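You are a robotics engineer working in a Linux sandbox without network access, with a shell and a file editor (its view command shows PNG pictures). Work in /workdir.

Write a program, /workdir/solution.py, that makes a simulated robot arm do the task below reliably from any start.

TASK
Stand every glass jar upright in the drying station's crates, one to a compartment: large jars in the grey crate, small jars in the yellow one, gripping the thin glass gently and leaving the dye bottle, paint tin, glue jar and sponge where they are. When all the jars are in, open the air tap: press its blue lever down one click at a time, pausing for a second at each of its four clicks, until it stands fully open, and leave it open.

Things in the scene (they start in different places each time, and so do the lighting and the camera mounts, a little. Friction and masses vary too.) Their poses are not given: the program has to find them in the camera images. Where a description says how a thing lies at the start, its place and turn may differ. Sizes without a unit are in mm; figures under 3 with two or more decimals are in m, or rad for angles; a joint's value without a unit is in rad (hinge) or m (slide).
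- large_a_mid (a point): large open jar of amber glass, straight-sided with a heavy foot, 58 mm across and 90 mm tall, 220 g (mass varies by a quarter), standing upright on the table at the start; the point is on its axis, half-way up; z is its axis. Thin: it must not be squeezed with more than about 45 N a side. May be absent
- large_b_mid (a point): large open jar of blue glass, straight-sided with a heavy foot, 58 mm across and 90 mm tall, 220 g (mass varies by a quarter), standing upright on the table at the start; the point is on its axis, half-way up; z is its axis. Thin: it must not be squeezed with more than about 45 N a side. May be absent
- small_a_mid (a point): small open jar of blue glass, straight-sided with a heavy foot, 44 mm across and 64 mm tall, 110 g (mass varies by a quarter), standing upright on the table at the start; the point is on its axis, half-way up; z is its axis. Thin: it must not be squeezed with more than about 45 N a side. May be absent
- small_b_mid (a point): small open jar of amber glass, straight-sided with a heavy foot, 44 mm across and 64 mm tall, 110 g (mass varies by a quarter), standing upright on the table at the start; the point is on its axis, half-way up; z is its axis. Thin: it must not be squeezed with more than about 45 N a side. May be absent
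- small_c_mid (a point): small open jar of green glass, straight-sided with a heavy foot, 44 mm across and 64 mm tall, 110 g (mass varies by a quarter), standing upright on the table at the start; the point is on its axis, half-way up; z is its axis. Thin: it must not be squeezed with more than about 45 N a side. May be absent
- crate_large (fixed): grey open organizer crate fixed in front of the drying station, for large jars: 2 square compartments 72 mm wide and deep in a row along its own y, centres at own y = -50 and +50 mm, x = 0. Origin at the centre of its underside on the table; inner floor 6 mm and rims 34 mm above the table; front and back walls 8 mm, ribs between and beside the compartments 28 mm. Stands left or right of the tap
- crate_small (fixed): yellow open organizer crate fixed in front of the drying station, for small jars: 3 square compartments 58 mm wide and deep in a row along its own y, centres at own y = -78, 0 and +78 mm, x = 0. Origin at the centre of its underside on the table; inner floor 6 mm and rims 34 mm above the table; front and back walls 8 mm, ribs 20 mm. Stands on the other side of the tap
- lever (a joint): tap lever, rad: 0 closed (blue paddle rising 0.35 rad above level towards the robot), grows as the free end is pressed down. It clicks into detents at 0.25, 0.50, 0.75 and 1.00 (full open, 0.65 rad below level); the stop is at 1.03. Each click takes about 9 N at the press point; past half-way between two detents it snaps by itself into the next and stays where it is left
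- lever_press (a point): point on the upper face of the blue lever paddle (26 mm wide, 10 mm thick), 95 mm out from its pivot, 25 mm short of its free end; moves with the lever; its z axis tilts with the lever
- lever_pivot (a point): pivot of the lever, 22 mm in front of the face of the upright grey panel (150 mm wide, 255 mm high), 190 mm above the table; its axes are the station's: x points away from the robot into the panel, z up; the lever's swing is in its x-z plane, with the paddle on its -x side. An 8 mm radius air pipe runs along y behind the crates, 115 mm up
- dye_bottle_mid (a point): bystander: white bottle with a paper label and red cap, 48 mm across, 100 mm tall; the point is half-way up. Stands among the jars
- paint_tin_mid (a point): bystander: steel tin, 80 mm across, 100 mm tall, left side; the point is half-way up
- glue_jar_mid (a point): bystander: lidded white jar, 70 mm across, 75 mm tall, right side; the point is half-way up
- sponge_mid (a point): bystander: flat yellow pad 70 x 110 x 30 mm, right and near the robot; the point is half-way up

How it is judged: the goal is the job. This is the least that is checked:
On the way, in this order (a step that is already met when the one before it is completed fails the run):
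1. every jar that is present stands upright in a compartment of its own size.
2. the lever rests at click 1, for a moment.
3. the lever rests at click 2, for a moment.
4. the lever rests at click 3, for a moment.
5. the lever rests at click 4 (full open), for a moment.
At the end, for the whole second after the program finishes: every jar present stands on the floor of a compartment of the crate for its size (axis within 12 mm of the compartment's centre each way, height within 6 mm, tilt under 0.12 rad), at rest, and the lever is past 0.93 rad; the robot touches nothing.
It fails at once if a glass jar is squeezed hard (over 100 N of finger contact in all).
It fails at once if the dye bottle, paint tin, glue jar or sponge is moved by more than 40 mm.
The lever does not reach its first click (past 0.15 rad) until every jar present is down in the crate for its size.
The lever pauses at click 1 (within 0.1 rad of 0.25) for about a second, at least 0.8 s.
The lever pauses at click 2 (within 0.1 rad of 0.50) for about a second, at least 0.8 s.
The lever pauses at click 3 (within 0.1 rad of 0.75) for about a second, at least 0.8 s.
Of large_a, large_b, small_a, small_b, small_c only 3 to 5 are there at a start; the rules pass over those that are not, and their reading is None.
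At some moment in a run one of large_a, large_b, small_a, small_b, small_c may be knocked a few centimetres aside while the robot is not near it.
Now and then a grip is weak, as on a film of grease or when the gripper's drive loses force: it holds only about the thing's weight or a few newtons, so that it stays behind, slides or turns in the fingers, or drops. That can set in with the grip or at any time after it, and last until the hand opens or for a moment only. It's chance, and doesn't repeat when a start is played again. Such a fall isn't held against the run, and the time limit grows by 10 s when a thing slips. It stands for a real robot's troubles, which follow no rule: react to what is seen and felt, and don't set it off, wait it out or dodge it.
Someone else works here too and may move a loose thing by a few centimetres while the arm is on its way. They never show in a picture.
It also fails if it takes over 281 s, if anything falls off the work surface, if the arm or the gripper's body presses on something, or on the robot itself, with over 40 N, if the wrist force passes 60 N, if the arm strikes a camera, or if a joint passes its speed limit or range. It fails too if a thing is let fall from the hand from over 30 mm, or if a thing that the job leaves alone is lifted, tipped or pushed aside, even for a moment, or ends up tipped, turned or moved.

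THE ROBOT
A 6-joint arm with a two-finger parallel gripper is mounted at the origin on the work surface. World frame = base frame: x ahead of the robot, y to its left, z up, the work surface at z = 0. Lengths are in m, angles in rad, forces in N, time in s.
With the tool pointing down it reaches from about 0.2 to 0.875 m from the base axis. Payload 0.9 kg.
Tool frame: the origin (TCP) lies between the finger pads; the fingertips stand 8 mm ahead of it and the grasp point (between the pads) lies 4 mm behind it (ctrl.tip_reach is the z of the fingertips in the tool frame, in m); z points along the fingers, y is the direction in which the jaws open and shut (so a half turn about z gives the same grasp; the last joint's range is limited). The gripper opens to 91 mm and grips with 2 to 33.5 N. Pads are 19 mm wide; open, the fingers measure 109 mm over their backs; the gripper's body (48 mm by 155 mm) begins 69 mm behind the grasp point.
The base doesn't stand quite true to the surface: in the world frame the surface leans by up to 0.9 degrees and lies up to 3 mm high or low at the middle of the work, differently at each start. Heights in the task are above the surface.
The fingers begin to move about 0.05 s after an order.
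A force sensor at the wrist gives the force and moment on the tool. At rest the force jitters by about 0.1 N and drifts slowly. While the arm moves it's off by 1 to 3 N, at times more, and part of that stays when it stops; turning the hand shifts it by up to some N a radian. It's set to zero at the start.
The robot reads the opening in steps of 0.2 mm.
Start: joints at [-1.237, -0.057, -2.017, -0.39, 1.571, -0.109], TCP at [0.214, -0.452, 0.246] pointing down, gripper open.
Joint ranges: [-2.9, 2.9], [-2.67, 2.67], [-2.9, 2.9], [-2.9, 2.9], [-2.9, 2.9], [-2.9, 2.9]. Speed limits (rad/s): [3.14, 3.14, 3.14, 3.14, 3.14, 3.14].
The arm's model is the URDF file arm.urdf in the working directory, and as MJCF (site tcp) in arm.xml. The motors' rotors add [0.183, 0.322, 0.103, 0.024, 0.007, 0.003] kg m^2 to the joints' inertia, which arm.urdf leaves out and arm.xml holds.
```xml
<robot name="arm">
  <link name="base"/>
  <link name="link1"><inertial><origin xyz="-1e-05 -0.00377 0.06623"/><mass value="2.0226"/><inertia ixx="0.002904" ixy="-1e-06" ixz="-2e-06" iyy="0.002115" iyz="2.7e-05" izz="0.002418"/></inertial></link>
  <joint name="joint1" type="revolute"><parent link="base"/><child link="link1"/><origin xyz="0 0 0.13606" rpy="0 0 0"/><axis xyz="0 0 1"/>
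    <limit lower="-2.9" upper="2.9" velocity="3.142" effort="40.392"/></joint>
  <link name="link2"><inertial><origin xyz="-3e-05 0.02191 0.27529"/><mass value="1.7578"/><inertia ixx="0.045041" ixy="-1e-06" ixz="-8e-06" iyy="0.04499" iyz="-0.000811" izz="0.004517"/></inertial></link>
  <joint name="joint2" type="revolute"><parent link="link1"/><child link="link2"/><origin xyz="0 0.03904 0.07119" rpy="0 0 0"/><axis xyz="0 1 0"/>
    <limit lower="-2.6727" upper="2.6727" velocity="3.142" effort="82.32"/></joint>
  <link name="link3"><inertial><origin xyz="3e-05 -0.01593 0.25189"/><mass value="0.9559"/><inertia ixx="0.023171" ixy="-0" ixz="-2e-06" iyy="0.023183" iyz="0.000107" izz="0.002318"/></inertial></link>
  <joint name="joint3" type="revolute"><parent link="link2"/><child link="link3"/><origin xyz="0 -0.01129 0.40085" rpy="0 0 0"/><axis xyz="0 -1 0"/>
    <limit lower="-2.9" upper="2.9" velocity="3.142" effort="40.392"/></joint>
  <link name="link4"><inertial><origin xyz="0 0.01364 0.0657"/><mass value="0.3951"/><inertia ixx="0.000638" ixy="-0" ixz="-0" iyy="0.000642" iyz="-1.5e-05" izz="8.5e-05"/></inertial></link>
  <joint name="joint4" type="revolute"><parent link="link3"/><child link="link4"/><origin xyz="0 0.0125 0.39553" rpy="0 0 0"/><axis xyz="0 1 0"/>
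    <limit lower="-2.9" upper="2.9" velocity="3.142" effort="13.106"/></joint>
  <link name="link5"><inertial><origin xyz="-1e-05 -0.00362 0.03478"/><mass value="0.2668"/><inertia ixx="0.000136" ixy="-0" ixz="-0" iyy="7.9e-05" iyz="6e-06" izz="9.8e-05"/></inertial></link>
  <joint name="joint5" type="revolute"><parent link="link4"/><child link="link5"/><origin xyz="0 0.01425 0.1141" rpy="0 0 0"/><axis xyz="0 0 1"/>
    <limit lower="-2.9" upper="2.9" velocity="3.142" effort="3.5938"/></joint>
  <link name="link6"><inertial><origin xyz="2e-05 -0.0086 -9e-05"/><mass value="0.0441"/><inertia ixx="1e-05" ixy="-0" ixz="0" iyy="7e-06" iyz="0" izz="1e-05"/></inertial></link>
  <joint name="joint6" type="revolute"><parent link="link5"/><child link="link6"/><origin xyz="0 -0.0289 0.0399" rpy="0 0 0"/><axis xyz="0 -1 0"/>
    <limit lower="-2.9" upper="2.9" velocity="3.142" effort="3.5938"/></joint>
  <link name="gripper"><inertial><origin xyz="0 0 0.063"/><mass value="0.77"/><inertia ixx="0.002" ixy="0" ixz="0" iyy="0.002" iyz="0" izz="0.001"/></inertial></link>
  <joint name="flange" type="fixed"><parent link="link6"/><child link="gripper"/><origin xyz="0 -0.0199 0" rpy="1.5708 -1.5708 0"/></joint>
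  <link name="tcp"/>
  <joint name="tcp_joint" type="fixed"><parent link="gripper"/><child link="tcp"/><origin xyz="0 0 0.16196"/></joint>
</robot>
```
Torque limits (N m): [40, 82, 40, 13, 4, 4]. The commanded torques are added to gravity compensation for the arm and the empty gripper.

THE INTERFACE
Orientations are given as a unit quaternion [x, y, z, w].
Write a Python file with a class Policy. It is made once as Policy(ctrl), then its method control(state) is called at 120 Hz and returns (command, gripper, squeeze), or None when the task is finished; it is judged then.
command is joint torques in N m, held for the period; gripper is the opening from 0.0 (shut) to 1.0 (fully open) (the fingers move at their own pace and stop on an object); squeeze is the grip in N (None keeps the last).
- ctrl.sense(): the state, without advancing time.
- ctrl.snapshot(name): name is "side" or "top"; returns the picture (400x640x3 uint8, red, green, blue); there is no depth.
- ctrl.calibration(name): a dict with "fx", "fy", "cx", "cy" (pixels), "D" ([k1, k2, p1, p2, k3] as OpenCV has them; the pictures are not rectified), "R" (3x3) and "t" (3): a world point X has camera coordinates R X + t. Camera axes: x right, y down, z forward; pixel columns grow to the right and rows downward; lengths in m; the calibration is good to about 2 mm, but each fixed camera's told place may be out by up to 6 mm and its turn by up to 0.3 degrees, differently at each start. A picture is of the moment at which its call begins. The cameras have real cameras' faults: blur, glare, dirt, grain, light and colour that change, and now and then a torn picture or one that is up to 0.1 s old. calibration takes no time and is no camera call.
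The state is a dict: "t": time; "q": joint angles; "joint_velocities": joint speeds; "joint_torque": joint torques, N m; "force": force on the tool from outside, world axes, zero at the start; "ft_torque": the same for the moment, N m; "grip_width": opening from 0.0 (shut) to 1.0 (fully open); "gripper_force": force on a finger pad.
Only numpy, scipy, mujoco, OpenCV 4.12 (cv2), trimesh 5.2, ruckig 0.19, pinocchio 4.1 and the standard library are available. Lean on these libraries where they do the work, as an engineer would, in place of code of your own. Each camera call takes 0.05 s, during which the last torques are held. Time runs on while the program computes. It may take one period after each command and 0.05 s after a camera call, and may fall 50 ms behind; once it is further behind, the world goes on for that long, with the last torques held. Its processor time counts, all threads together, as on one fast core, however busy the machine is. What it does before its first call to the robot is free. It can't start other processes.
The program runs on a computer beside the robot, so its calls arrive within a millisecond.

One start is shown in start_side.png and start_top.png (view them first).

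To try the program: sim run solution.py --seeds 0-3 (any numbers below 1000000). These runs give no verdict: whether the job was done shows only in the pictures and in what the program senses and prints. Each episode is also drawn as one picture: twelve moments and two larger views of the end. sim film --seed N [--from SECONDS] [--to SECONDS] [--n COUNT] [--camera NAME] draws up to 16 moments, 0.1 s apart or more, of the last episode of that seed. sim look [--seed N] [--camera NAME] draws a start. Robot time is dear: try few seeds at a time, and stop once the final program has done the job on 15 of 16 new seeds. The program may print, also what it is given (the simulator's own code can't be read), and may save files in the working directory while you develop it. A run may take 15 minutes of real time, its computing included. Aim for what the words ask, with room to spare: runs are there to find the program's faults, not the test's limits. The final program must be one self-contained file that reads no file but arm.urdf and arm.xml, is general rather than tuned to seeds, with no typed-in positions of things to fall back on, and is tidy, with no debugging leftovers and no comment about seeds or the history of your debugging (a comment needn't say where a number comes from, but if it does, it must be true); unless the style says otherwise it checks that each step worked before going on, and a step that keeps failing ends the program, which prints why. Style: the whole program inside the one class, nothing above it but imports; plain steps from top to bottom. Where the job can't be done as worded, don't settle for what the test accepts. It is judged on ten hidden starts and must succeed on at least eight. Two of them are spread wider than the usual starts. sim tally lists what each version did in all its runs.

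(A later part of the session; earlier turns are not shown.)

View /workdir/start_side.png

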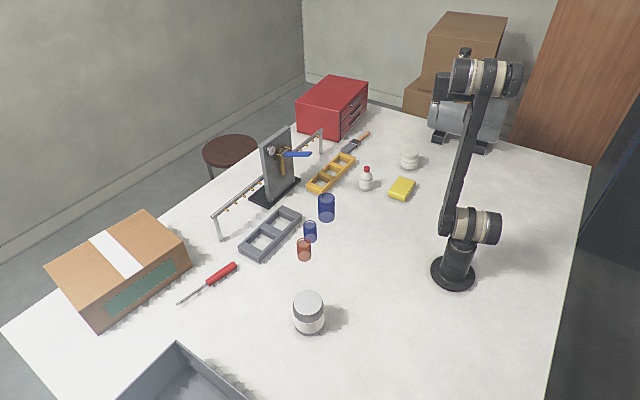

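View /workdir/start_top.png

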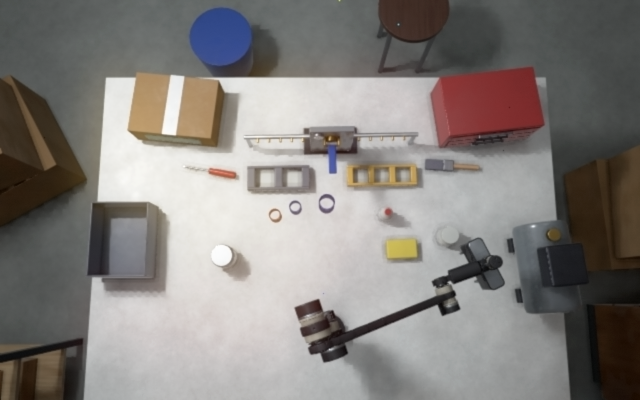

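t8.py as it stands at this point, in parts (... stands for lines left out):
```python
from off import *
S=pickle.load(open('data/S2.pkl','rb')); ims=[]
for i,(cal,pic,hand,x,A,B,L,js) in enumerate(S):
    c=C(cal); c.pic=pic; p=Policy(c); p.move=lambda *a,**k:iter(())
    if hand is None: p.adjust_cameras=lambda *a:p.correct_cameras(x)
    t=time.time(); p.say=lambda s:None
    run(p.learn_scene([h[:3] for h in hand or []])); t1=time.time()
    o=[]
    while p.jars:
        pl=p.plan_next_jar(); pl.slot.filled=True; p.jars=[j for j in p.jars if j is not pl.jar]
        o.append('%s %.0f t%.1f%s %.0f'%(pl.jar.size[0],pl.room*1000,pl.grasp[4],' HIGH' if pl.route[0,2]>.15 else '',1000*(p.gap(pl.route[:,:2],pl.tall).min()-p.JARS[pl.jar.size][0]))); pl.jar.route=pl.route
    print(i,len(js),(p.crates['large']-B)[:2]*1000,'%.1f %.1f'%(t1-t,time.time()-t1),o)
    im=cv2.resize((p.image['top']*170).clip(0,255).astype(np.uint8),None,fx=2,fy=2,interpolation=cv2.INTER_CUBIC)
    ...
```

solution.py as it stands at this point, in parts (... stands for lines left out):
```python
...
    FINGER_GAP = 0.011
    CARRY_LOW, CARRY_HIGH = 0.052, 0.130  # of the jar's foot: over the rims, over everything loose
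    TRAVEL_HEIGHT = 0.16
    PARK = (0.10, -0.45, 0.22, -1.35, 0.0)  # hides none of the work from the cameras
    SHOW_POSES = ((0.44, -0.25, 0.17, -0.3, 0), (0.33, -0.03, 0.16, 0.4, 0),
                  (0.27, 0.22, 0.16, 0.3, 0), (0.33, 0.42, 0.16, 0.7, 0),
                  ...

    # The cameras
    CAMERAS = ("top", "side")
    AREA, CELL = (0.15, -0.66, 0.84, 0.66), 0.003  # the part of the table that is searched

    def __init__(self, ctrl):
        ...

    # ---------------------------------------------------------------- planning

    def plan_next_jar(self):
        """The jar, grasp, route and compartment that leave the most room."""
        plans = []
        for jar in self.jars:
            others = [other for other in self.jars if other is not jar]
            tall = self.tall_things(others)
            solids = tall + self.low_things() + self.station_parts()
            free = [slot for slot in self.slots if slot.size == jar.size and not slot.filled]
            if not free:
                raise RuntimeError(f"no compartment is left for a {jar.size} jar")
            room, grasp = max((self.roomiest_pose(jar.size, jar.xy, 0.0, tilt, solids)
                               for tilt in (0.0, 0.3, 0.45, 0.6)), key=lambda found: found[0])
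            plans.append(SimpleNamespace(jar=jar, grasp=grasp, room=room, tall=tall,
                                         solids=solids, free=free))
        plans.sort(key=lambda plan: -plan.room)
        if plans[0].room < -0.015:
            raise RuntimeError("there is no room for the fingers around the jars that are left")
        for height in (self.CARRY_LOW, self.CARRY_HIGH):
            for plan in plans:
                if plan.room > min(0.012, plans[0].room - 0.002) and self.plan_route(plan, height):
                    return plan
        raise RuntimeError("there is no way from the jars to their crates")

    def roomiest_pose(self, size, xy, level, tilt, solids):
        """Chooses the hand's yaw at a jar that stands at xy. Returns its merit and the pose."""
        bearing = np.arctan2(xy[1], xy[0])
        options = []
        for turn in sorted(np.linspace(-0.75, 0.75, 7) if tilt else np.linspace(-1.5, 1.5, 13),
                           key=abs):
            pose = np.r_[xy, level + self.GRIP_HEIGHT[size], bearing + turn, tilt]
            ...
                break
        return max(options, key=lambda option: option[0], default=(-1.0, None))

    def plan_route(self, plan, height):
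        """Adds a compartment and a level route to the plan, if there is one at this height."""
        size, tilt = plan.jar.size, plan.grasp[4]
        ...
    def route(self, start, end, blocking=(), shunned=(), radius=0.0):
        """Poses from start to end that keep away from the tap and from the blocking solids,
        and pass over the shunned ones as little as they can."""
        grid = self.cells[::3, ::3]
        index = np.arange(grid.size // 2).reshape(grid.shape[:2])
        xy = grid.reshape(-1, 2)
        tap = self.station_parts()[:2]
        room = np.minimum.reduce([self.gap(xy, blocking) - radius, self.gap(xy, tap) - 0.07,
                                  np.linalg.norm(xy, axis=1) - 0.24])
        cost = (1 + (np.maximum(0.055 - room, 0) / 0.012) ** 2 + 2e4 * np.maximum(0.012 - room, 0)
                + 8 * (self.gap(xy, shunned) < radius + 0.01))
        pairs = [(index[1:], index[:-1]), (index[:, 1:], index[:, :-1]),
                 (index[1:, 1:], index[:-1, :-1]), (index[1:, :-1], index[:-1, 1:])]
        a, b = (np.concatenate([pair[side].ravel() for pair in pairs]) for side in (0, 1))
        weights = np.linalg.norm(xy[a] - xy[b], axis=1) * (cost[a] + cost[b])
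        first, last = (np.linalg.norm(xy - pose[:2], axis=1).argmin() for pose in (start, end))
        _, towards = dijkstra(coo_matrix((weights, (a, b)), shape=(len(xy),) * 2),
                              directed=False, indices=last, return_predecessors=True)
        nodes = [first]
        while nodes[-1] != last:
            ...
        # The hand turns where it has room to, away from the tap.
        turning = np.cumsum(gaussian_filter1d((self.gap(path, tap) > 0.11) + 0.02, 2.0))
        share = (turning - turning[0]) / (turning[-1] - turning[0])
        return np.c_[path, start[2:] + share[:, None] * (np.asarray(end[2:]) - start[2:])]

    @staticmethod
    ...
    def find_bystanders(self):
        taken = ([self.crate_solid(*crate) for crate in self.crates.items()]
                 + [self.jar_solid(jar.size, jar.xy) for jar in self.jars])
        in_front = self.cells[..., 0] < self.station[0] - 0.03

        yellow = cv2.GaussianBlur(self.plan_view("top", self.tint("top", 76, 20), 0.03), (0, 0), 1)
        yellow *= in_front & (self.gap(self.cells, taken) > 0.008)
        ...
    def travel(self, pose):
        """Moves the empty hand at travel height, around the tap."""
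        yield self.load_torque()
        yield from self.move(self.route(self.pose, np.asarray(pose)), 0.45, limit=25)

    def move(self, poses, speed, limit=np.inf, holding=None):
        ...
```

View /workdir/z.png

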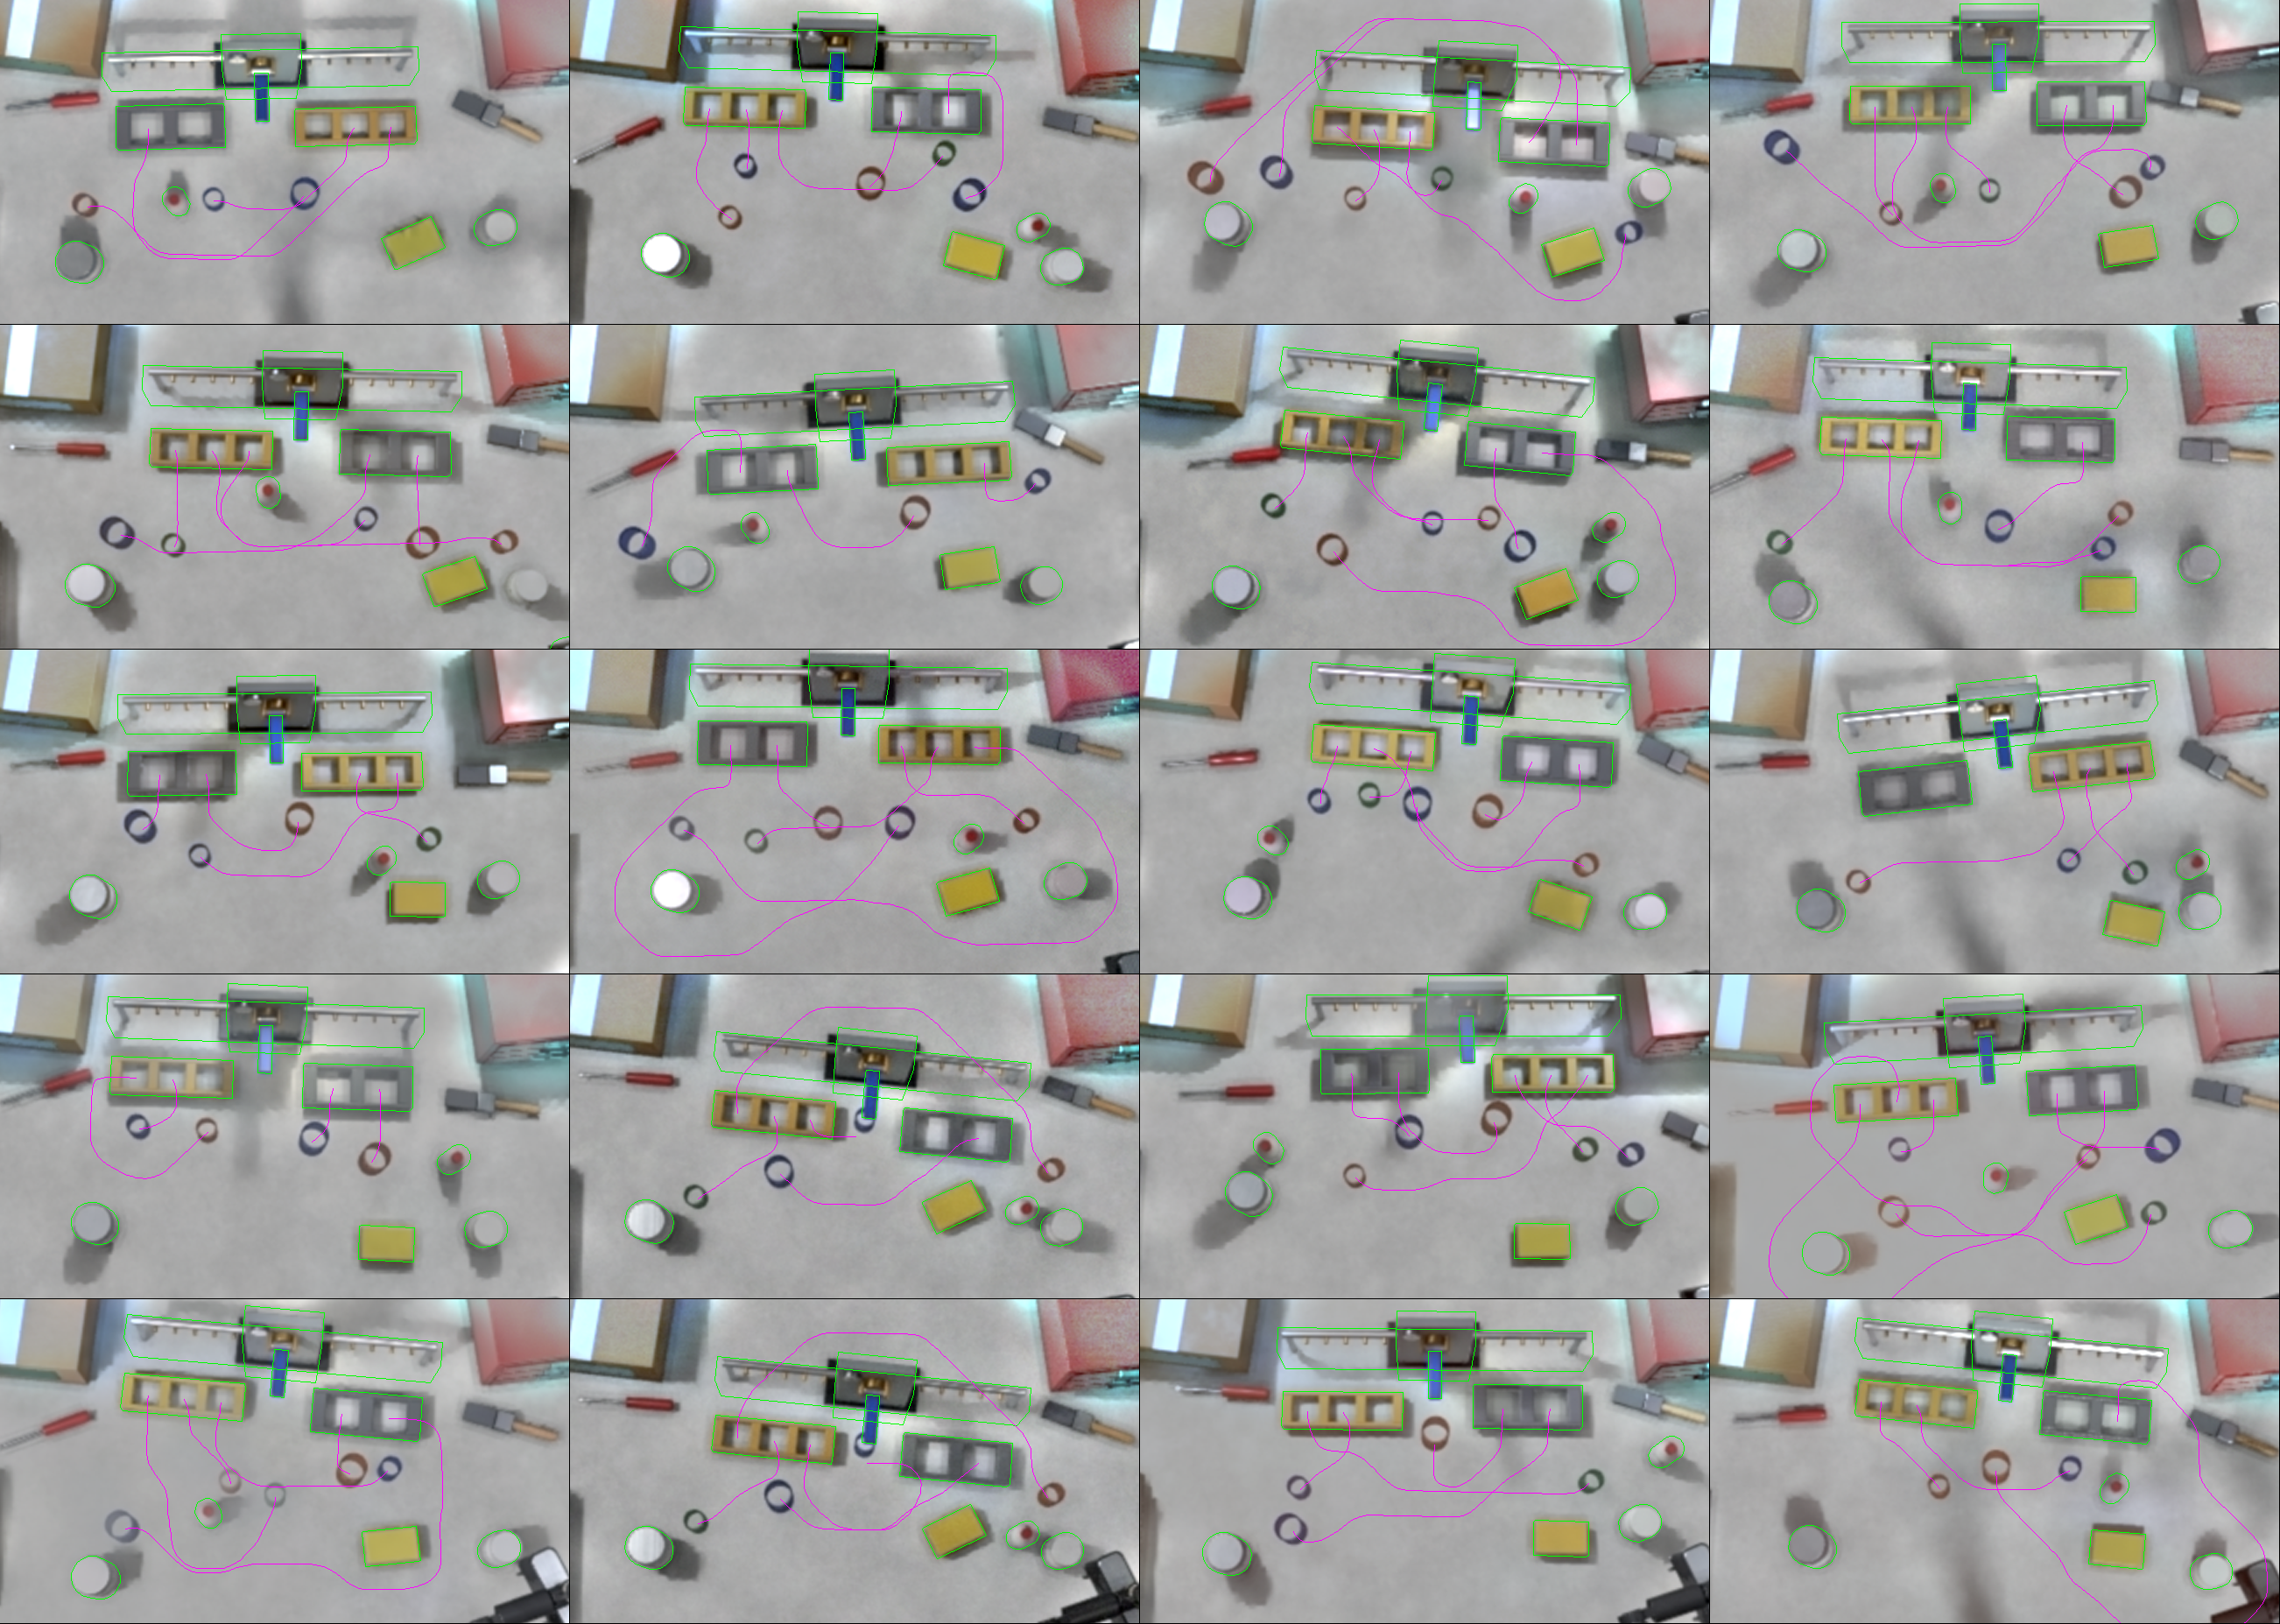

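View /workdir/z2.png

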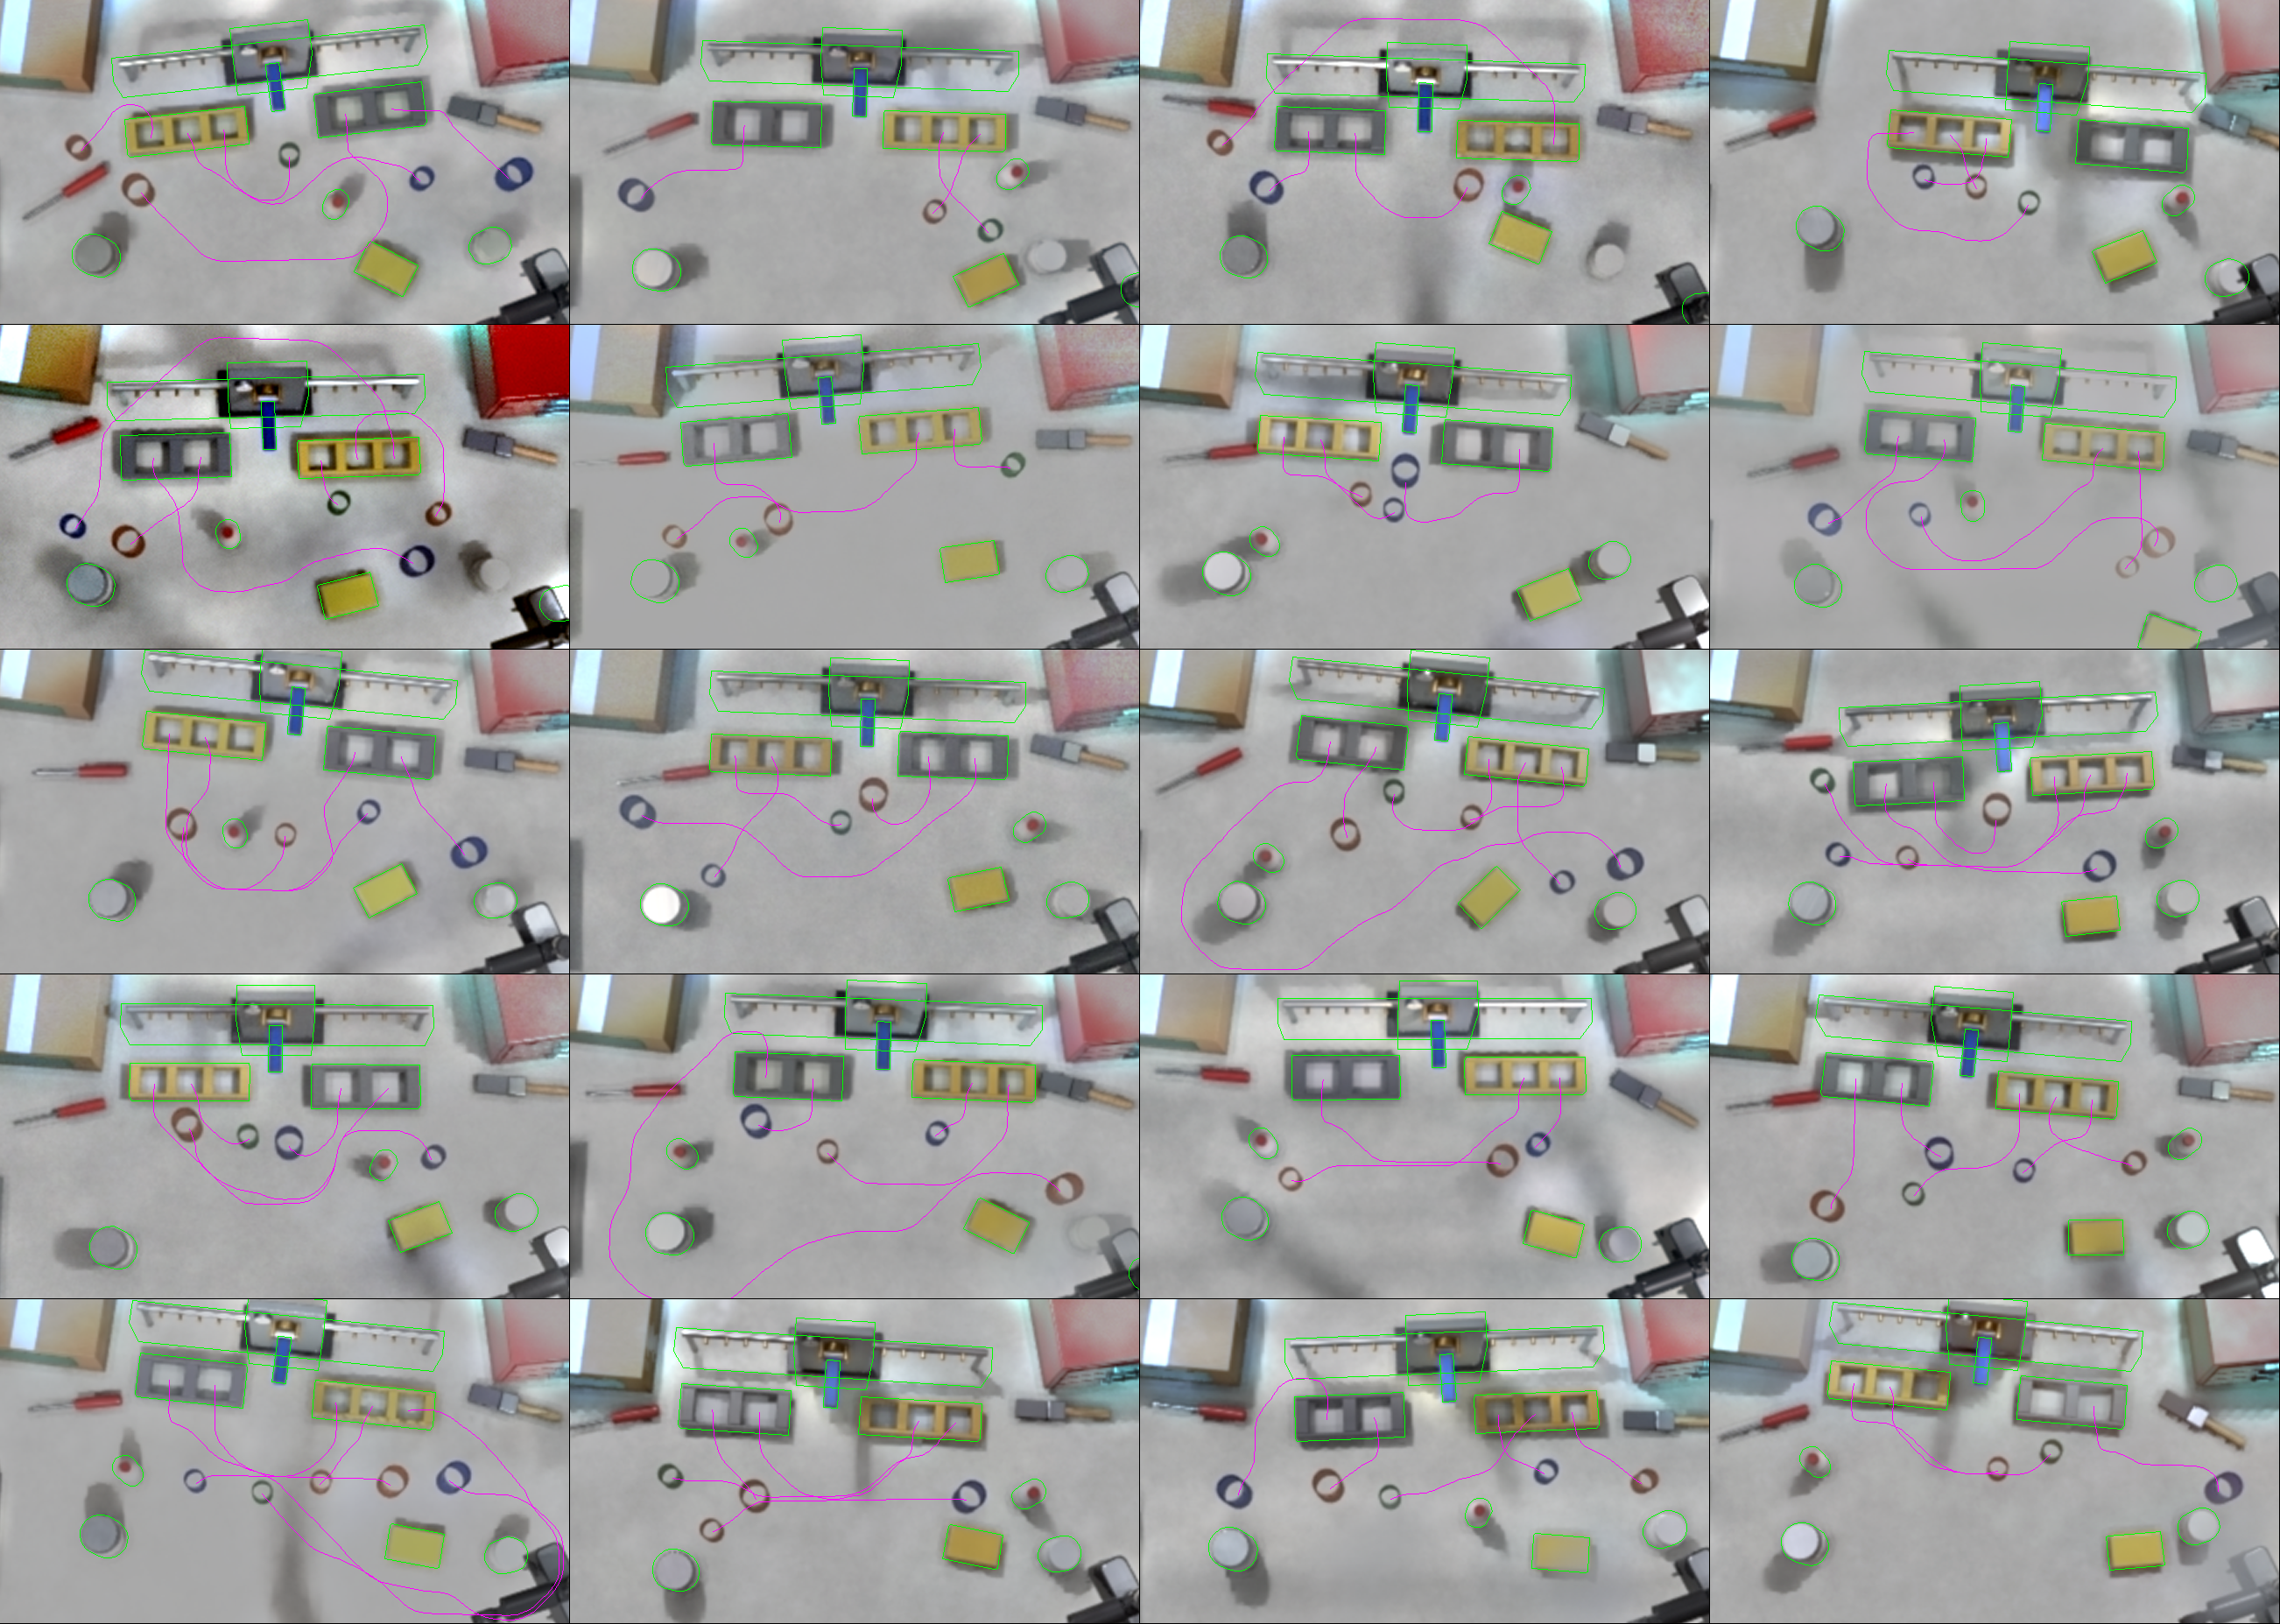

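```bash
cd /workdir; cat > ed.py <<'E'
class Ed:
    def __init__(s,fn='solution.py'): s.fn=fn; s.t=open(fn).read()
    def rep(s,a,b):
        assert s.t.count(a)==1,(s.t.count(a),a); s.t=s.t.replace(a,b)
    def span(s,a,b,new):
        i=s.t.index(a); j=s.t.index(b,i); s.t=s.t[:i]+new+s.t[j:]
    def save(s): open(s.fn,'w').write(s.t)
E
python - <<'E'
from ed import Ed
e=Ed()
e.span("    def plan_next_jar","    def roomiest_pose",'''    def plan_next_jar(self):
        """Of the jars with room for the fingers, the one with the easiest way to a compartment."""
        grasps = []
        for jar in self.jars:
            tall = self.tall_things([other for other in self.jars if other is not jar])
            room, grasp = -1.0, None
            for tilt in (0.0, 0.3, 0.45, 0.6):
                if room < 0.018:
                    room, grasp = max((room, grasp),
                                      self.roomiest_pose(jar.size, jar.xy, 0.0, tilt, tall),
                                      key=lambda option: option[0])
            grasps.append((room, jar, grasp, tall))
        most_room = max(room for room, *_ in grasps)
        if most_room < -0.012:
            raise RuntimeError("there is no room for the fingers around the jars that are left")

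        for height in (self.CARRY_LOW, self.CARRY_HIGH):
            plans = [self.plan_carry(jar, grasp, slot, height, tall)
                     for room, jar, grasp, tall in grasps if room >= min(0.018, most_room)
                     for slot in self.slots if slot.size == jar.size and not slot.filled]
            if any(plans):
                return min(filter(None, plans), key=lambda plan: plan.cost)
        raise RuntimeError("there is no way from the jars to a free compartment")

''')
e.rep("def roomiest_pose(self, size, xy, level, tilt, solids):","def roomiest_pose(self, size, xy, level, tilt, tall):")
e.rep("        options = []\n","        solids = tall + self.low_things() + self.station_parts()\n        options = []\n")
e.span("    def plan_route","        grid = self.cells[::3",'''    def plan_carry(self, jar, grasp, slot, height, tall):
        """A level route from the jar to the compartment, or None if there is none at this height."""
        radius, z = self.JARS[jar.size][0], height + self.GRIP_HEIGHT[jar.size]
        room, place = self.roomiest_pose(jar.size, slot.xy, self.FLOOR, grasp[4], tall)
        if room < -0.012:
            return None
        blocking, below = tall if height == self.CARRY_LOW else [], tall + self.low_things()
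        route, cost = self.route(self.backed_off(grasp, z), np.r_[place[:2], z, place[3:]],
                                 blocking, below, radius + 0.008)
        if self.gap(route[:, :2], blocking).min() < radius + 0.018:
            return None
        over_table = np.flatnonzero(self.gap(route[:, :2], below) > radius + 0.015)
        return SimpleNamespace(jar=jar, grasp=grasp, slot=slot, route=route,
                               check_at=over_table.max(initial=0), cost=cost - 200 * min(room, 0.012))

    def route(self, start, end, blocking=(), shunned=(), radius=0.0):
        """Poses from start to end that keep away from the tap and from the blocking solids,
        and pass over the shunned ones as little as they can. Returns them and their cost."""
''')
e.span("        tap = self.station_parts()[:2]","        pairs = [",'''        tap = self.station_parts()[:2]
        before_pipe = -(xy - self.station[:2]) @ self.crate_frame(self.station)[:2, 0]
        room = np.minimum.reduce([self.gap(xy, blocking) - radius, self.gap(xy, tap) - 0.07,
                                  before_pipe - 0.03, 0.54 - np.abs(xy[:, 1]),
                                  np.linalg.norm(xy, axis=1) - 0.24])
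        cost = (1 + (np.maximum(0.055 - room, 0) / 0.018) ** 2 + 2e4 * np.maximum(0.014 - room, 0)
                + 4 * (self.gap(xy, shunned) < radius + 0.01))
''')
e.rep("(cost[a] + cost[b])","(cost[a] + cost[b]) / 2")
e.rep("""        _, towards = dijkstra(coo_matrix((weights, (a, b)), shape=(len(xy),) * 2),
                              directed""","""        costs, towards = dijkstra(coo_matrix((weights, (a, b)), shape=(len(xy),) * 2),
                                  directed""")
e.rep("share[:, None] * (np.asarray(end[2:]) - start[2:])]","share[:, None] * (end[2:] - start[2:])], costs[first]")
e.rep("self.route(self.pose, np.asarray(pose)), 0.45","self.route(self.pose, np.asarray(pose))[0], 0.45")
e.rep("PARK = (0.10, -0.45, 0.22, -1.35, 0.0)","PARK = (0.08, -0.42, 0.20, -1.38, 0.0)")
e.rep("        in_front = self.cells[..., 0] < self.station[0] - 0.03\n","""        in_front = ((self.cells[..., 0] < self.station[0] - 0.03) & (np.abs(self.cells[..., 1]) < 0.58)
                    & (self.gap(self.cells, self.hand_solids()) > 0.05))
""")
e.rep("AREA, CELL = (0.15,","AREA, CELL = (0.12,")
e.save()
e=Ed('t8.py'); e.rep("'%s %.0f t%.1f%s %.0f'%(pl.jar.size[0],pl.room*1000","'%s %.1f t%.1f%s %.0f'%(pl.jar.size[0],pl.cost"); e.rep("pl.tall","p.tall_things(p.jars)[:]"); e.rep("pl.slot.filled=True; ",""); e.rep("pl.jar.route=pl.route","pl.jar.route=pl.route; pl.slot.filled=True"); e.rep("c.pic=pic;","c.pic=pic; c.st=pic['st'];"); e.save()
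e=Ed('devtail.py'); e.rep("room %.3f","cost %.3f"); e.rep("p.room","p.cost"); e.save()
E
export OMP_NUM_THREADS=1 OPENBLAS_NUM_THREADS=1; python t8.py
```

View /workdir/z.png

```text
0 3 [ 0.051 -0.114] 4.3 0.9 ['l -1.2 t0.0 43', 's -0.8 t0.0 30', 's -0.3 t0.0 34']
1 5 [-0.022 -0.024] 4.5 2.3 ['l -1.8 t0.0 52', 'l -1.6 t0.0 42', 's -1.2 t0.0 68', 's -1.0 t0.0 34', 's 0.8 t0.0 32']
2 5 [ 0.089 -0.016] 3.6 1.7 ['s -1.1 t0.0 99', 'l -0.5 t0.0 53', 's -0.3 t0.0 34', 'l 0.1 t0.0 29', 's 5.2 t0.0 34']
3 5 [-0.003 -0.004] 4.1 2.2 ['l -1.7 t0.0 30', 's -1.0 t0.0 75', 'l -1.0 t0.0 42', 's -0.7 t0.0 34', 's 0.1 t0.0 34']
4 5 [-0.035  0.014] 3.7 2.1 ['l -1.8 t0.0 62', 's -1.1 t0.0 65', 'l -0.9 t0.0 25', 's -0.7 t0.0 34', 's 0.5 t0.0 31']
5 3 [ 0.04  -0.011] 5.0 0.7 ['l -1.6 t0.0 58', 'l -1.5 t0.0 42', 's -1.1 t0.0 161']
6 5 [-0.008  0.034] 3.9 2.0 ['l -1.7 t0.0 36', 's -1.1 t0.0 106', 's -0.9 t0.0 34', 'l -1.1 t0.0 27', 's -0.5 t0.0 34']
7 4 [-0.028  0.012] 4.2 1.4 ['l -1.8 t0.0 54', 's -1.0 t0.0 70', 's -0.5 t0.0 34', 's 2.2 t0.0 33']
8 4 [ 0.022 -0.003] 4.4 1.2 ['l -1.9 t0.0 80', 's -1.1 t0.0 66', 'l -0.7 t0.0 42', 's -0.8 t0.0 34']
9 5 [ 0.034 -0.09 ] 3.6 2.0 ['l -1.8 t0.0 63', 'l -1.4 t0.0 42', 's -1.1 t0.0 67', 's -0.7 t0.0 34', 's 0.8 t0.0 34']
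10 5 [-0.012  0.046] 3.6 2.3 ['l -1.8 t0.0 86', 'l -1.5 t0.0 42', 's -1.2 t0.0 60', 's -1.1 t0.0 34', 's -0.1 t0.0 34']
11 3 [-0.019  0.007] 4.1 0.8 ['s -1.1 t0.0 82', 's -1.0 t0.0 34', 's 1.1 t0.0 31']
12 4 [-0.048  0.004] 3.8 1.4 ['l -1.9 t0.0 74', 'l -1.8 t0.0 42', 's -1.2 t0.0 99', 's -1.1 t0.0 34']
13 5 [-0.086  0.011] 4.3 1.3 ['l -1.6 t0.0 94', 's -1.1 t0.0 43', 's 0.4 t0.0 27', 's 62.0 t0.6 34']
14 5 [0.004 0.044] 4.2 2.2 ['l -1.8 t0.0 93', 'l -1.4 t0.0 42', 's -1.1 t0.0 51', 's -0.9 t0.0 34', 's -0.4 t0.0 34']
15 5 [-0.021  0.006] 4.0 2.2 ['l -1.8 t0.0 64', 'l -1.3 t0.0 42', 's -1.2 t0.0 162', 's -0.5 t0.0 34', 's -0.1 t0.0 34']
16 5 [-0.01  -0.018] 3.7 1.9 ['l -1.8 t0.0 29', 's -1.0 t0.0 36', 's -0.8 t0.0 34', 'l -0.8 t0.0 42', 's 0.4 t0.0 34']
17 5 [-0.003 -0.017] 4.3 1.4 ['l -1.5 t0.0 39', 's -1.1 t0.0 45', 's -0.3 t0.0 34', 's 60.6 t0.5 24']
18 4 [-0.013 -0.067] 3.6 1.2 ['l -1.3 t0.0 38', 's -1.1 t0.0 137', 's -0.6 t0.0 34', 'l 18.2 t0.3 42']
19 3 [-0.046 -0.045] 3.7 0.7 ['s -1.1 t0.0 72', 'l -1.0 t0.0 61', 's -0.7 t0.0 34']
20 5 [-0.002 -0.018] 3.9 2.0 ['l -1.3 t0.0 43', 's -1.1 t0.0 69', 'l -0.3 t0.0 42', 's -0.2 t0.0 27', 's 22.0 t0.0 34']
21 3 [-0.021 -0.011] 3.8 0.8 ['l -1.7 t0.0 93', 's -1.1 t0.0 77', 's -0.8 t0.0 34']
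22 3 [-0.061 -0.006] 3.4 0.6 ['l -1.8 t0.0 81', 'l -1.6 t0.0 42', 's -0.2 t0.0 41']
23 3 [-0.026 -0.004] 3.3 0.7 ['s -1.2 t0.0 67', 's -1.1 t0.0 34', 's 0.7 t0.0 31']
24 5 [-0.03  -0.019] 3.9 1.9 ['l -1.9 t0.0 46', 's -1.2 t0.0 128', 'l -1.1 t0.0 40', 's -1.0 t0.0 34', 's -0.4 t0.0 34']
25 3 [0.008 0.007] 3.7 0.8 ['l -1.8 t0.0 33', 's -1.1 t0.0 306', 's -0.6 t0.0 38']
26 3 [-0.063  0.015] 4.5 0.8 ['s -1.1 t0.0 32', 's -0.8 t0.0 32', 'l 17.2 t0.3 154']
27 4 [-0.124 -0.069] 4.1 1.3 ['l -1.8 t0.0 61', 's -0.9 t0.0 29', 'l -0.7 t0.0 36', 's -0.6 t0.0 34']
28 4 [-0.033 -0.018] 3.5 1.2 ['l -1.7 t0.0 61', 's -0.8 t0.0 40', 'l -1.0 t0.0 36', 's -0.5 t0.0 34']
29 4 [-0.008 -0.027] 4.2 1.2 ['l -1.1 t0.0 63', 's -1.0 t0.0 52', 's -1.0 t0.0 37', 'l 11.2 t0.0 41']
30 5 [-0.006  0.022] 3.6 1.8 ['l -1.8 t0.0 84', 's -1.1 t0.0 127', 's -1.0 t0.0 34', 'l -0.9 t0.0 35', 's 1.4 t0.0 34']
31 5 [0.022 0.011] 3.8 2.0 ['l -1.5 t0.0 49', 's -0.8 t0.0 57', 's -0.4 t0.0 34', 's 0.0 t0.0 34', 'l 10.1 t0.3 42']
32 4 [-0.017 -0.03 ] 3.7 1.5 ['l -1.7 t0.0 37', 'l -1.1 t0.0 37', 's -1.0 t0.0 177', 's -0.3 t0.0 34']
33 4 [ 0.    -0.027] 3.8 1.2 ['l -1.9 t0.0 107', 's -1.1 t0.0 186', 'l -1.0 t0.0 42', 's -0.7 t0.0 34']
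34 3 [-0.015 -0.023] 3.7 0.8 ['l -1.6 t0.0 34', 's -1.1 t0.0 279', 's -0.5 t0.0 34']
35 5 [-0.02   0.023] 4.2 2.1 ['l -1.8 t0.0 47', 'l -1.7 t0.0 42', 's -1.1 t0.0 62', 's -1.0 t0.0 34', 's -0.2 t0.0 34']
36 5 [-0.028  0.016] 3.7 1.4 ['s -1.0 t0.0 55', 'l -1.1 t0.0 30', 's -0.9 t0.0 33', 'l -1.2 t0.0 42', 's -0.6 t0.0 34']
37 4 [ 0.037 -0.03 ] 3.5 1.4 ['l -1.9 t0.0 61', 'l -1.3 t0.0 42', 's -0.7 t0.0 45', 's -0.5 t0.0 34']
38 5 [-0.013 -0.028] 3.5 2.1 ['l -1.9 t0.0 76', 'l -1.5 t0.0 42', 's -1.2 t0.0 121', 's -1.0 t0.0 34', 's -0.2 t0.0 34']
39 3 [-0.018 -0.038] 3.8 0.8 ['l -1.6 t0.0 32', 's -0.9 t0.0 75', 's -0.6 t0.0 34']
```

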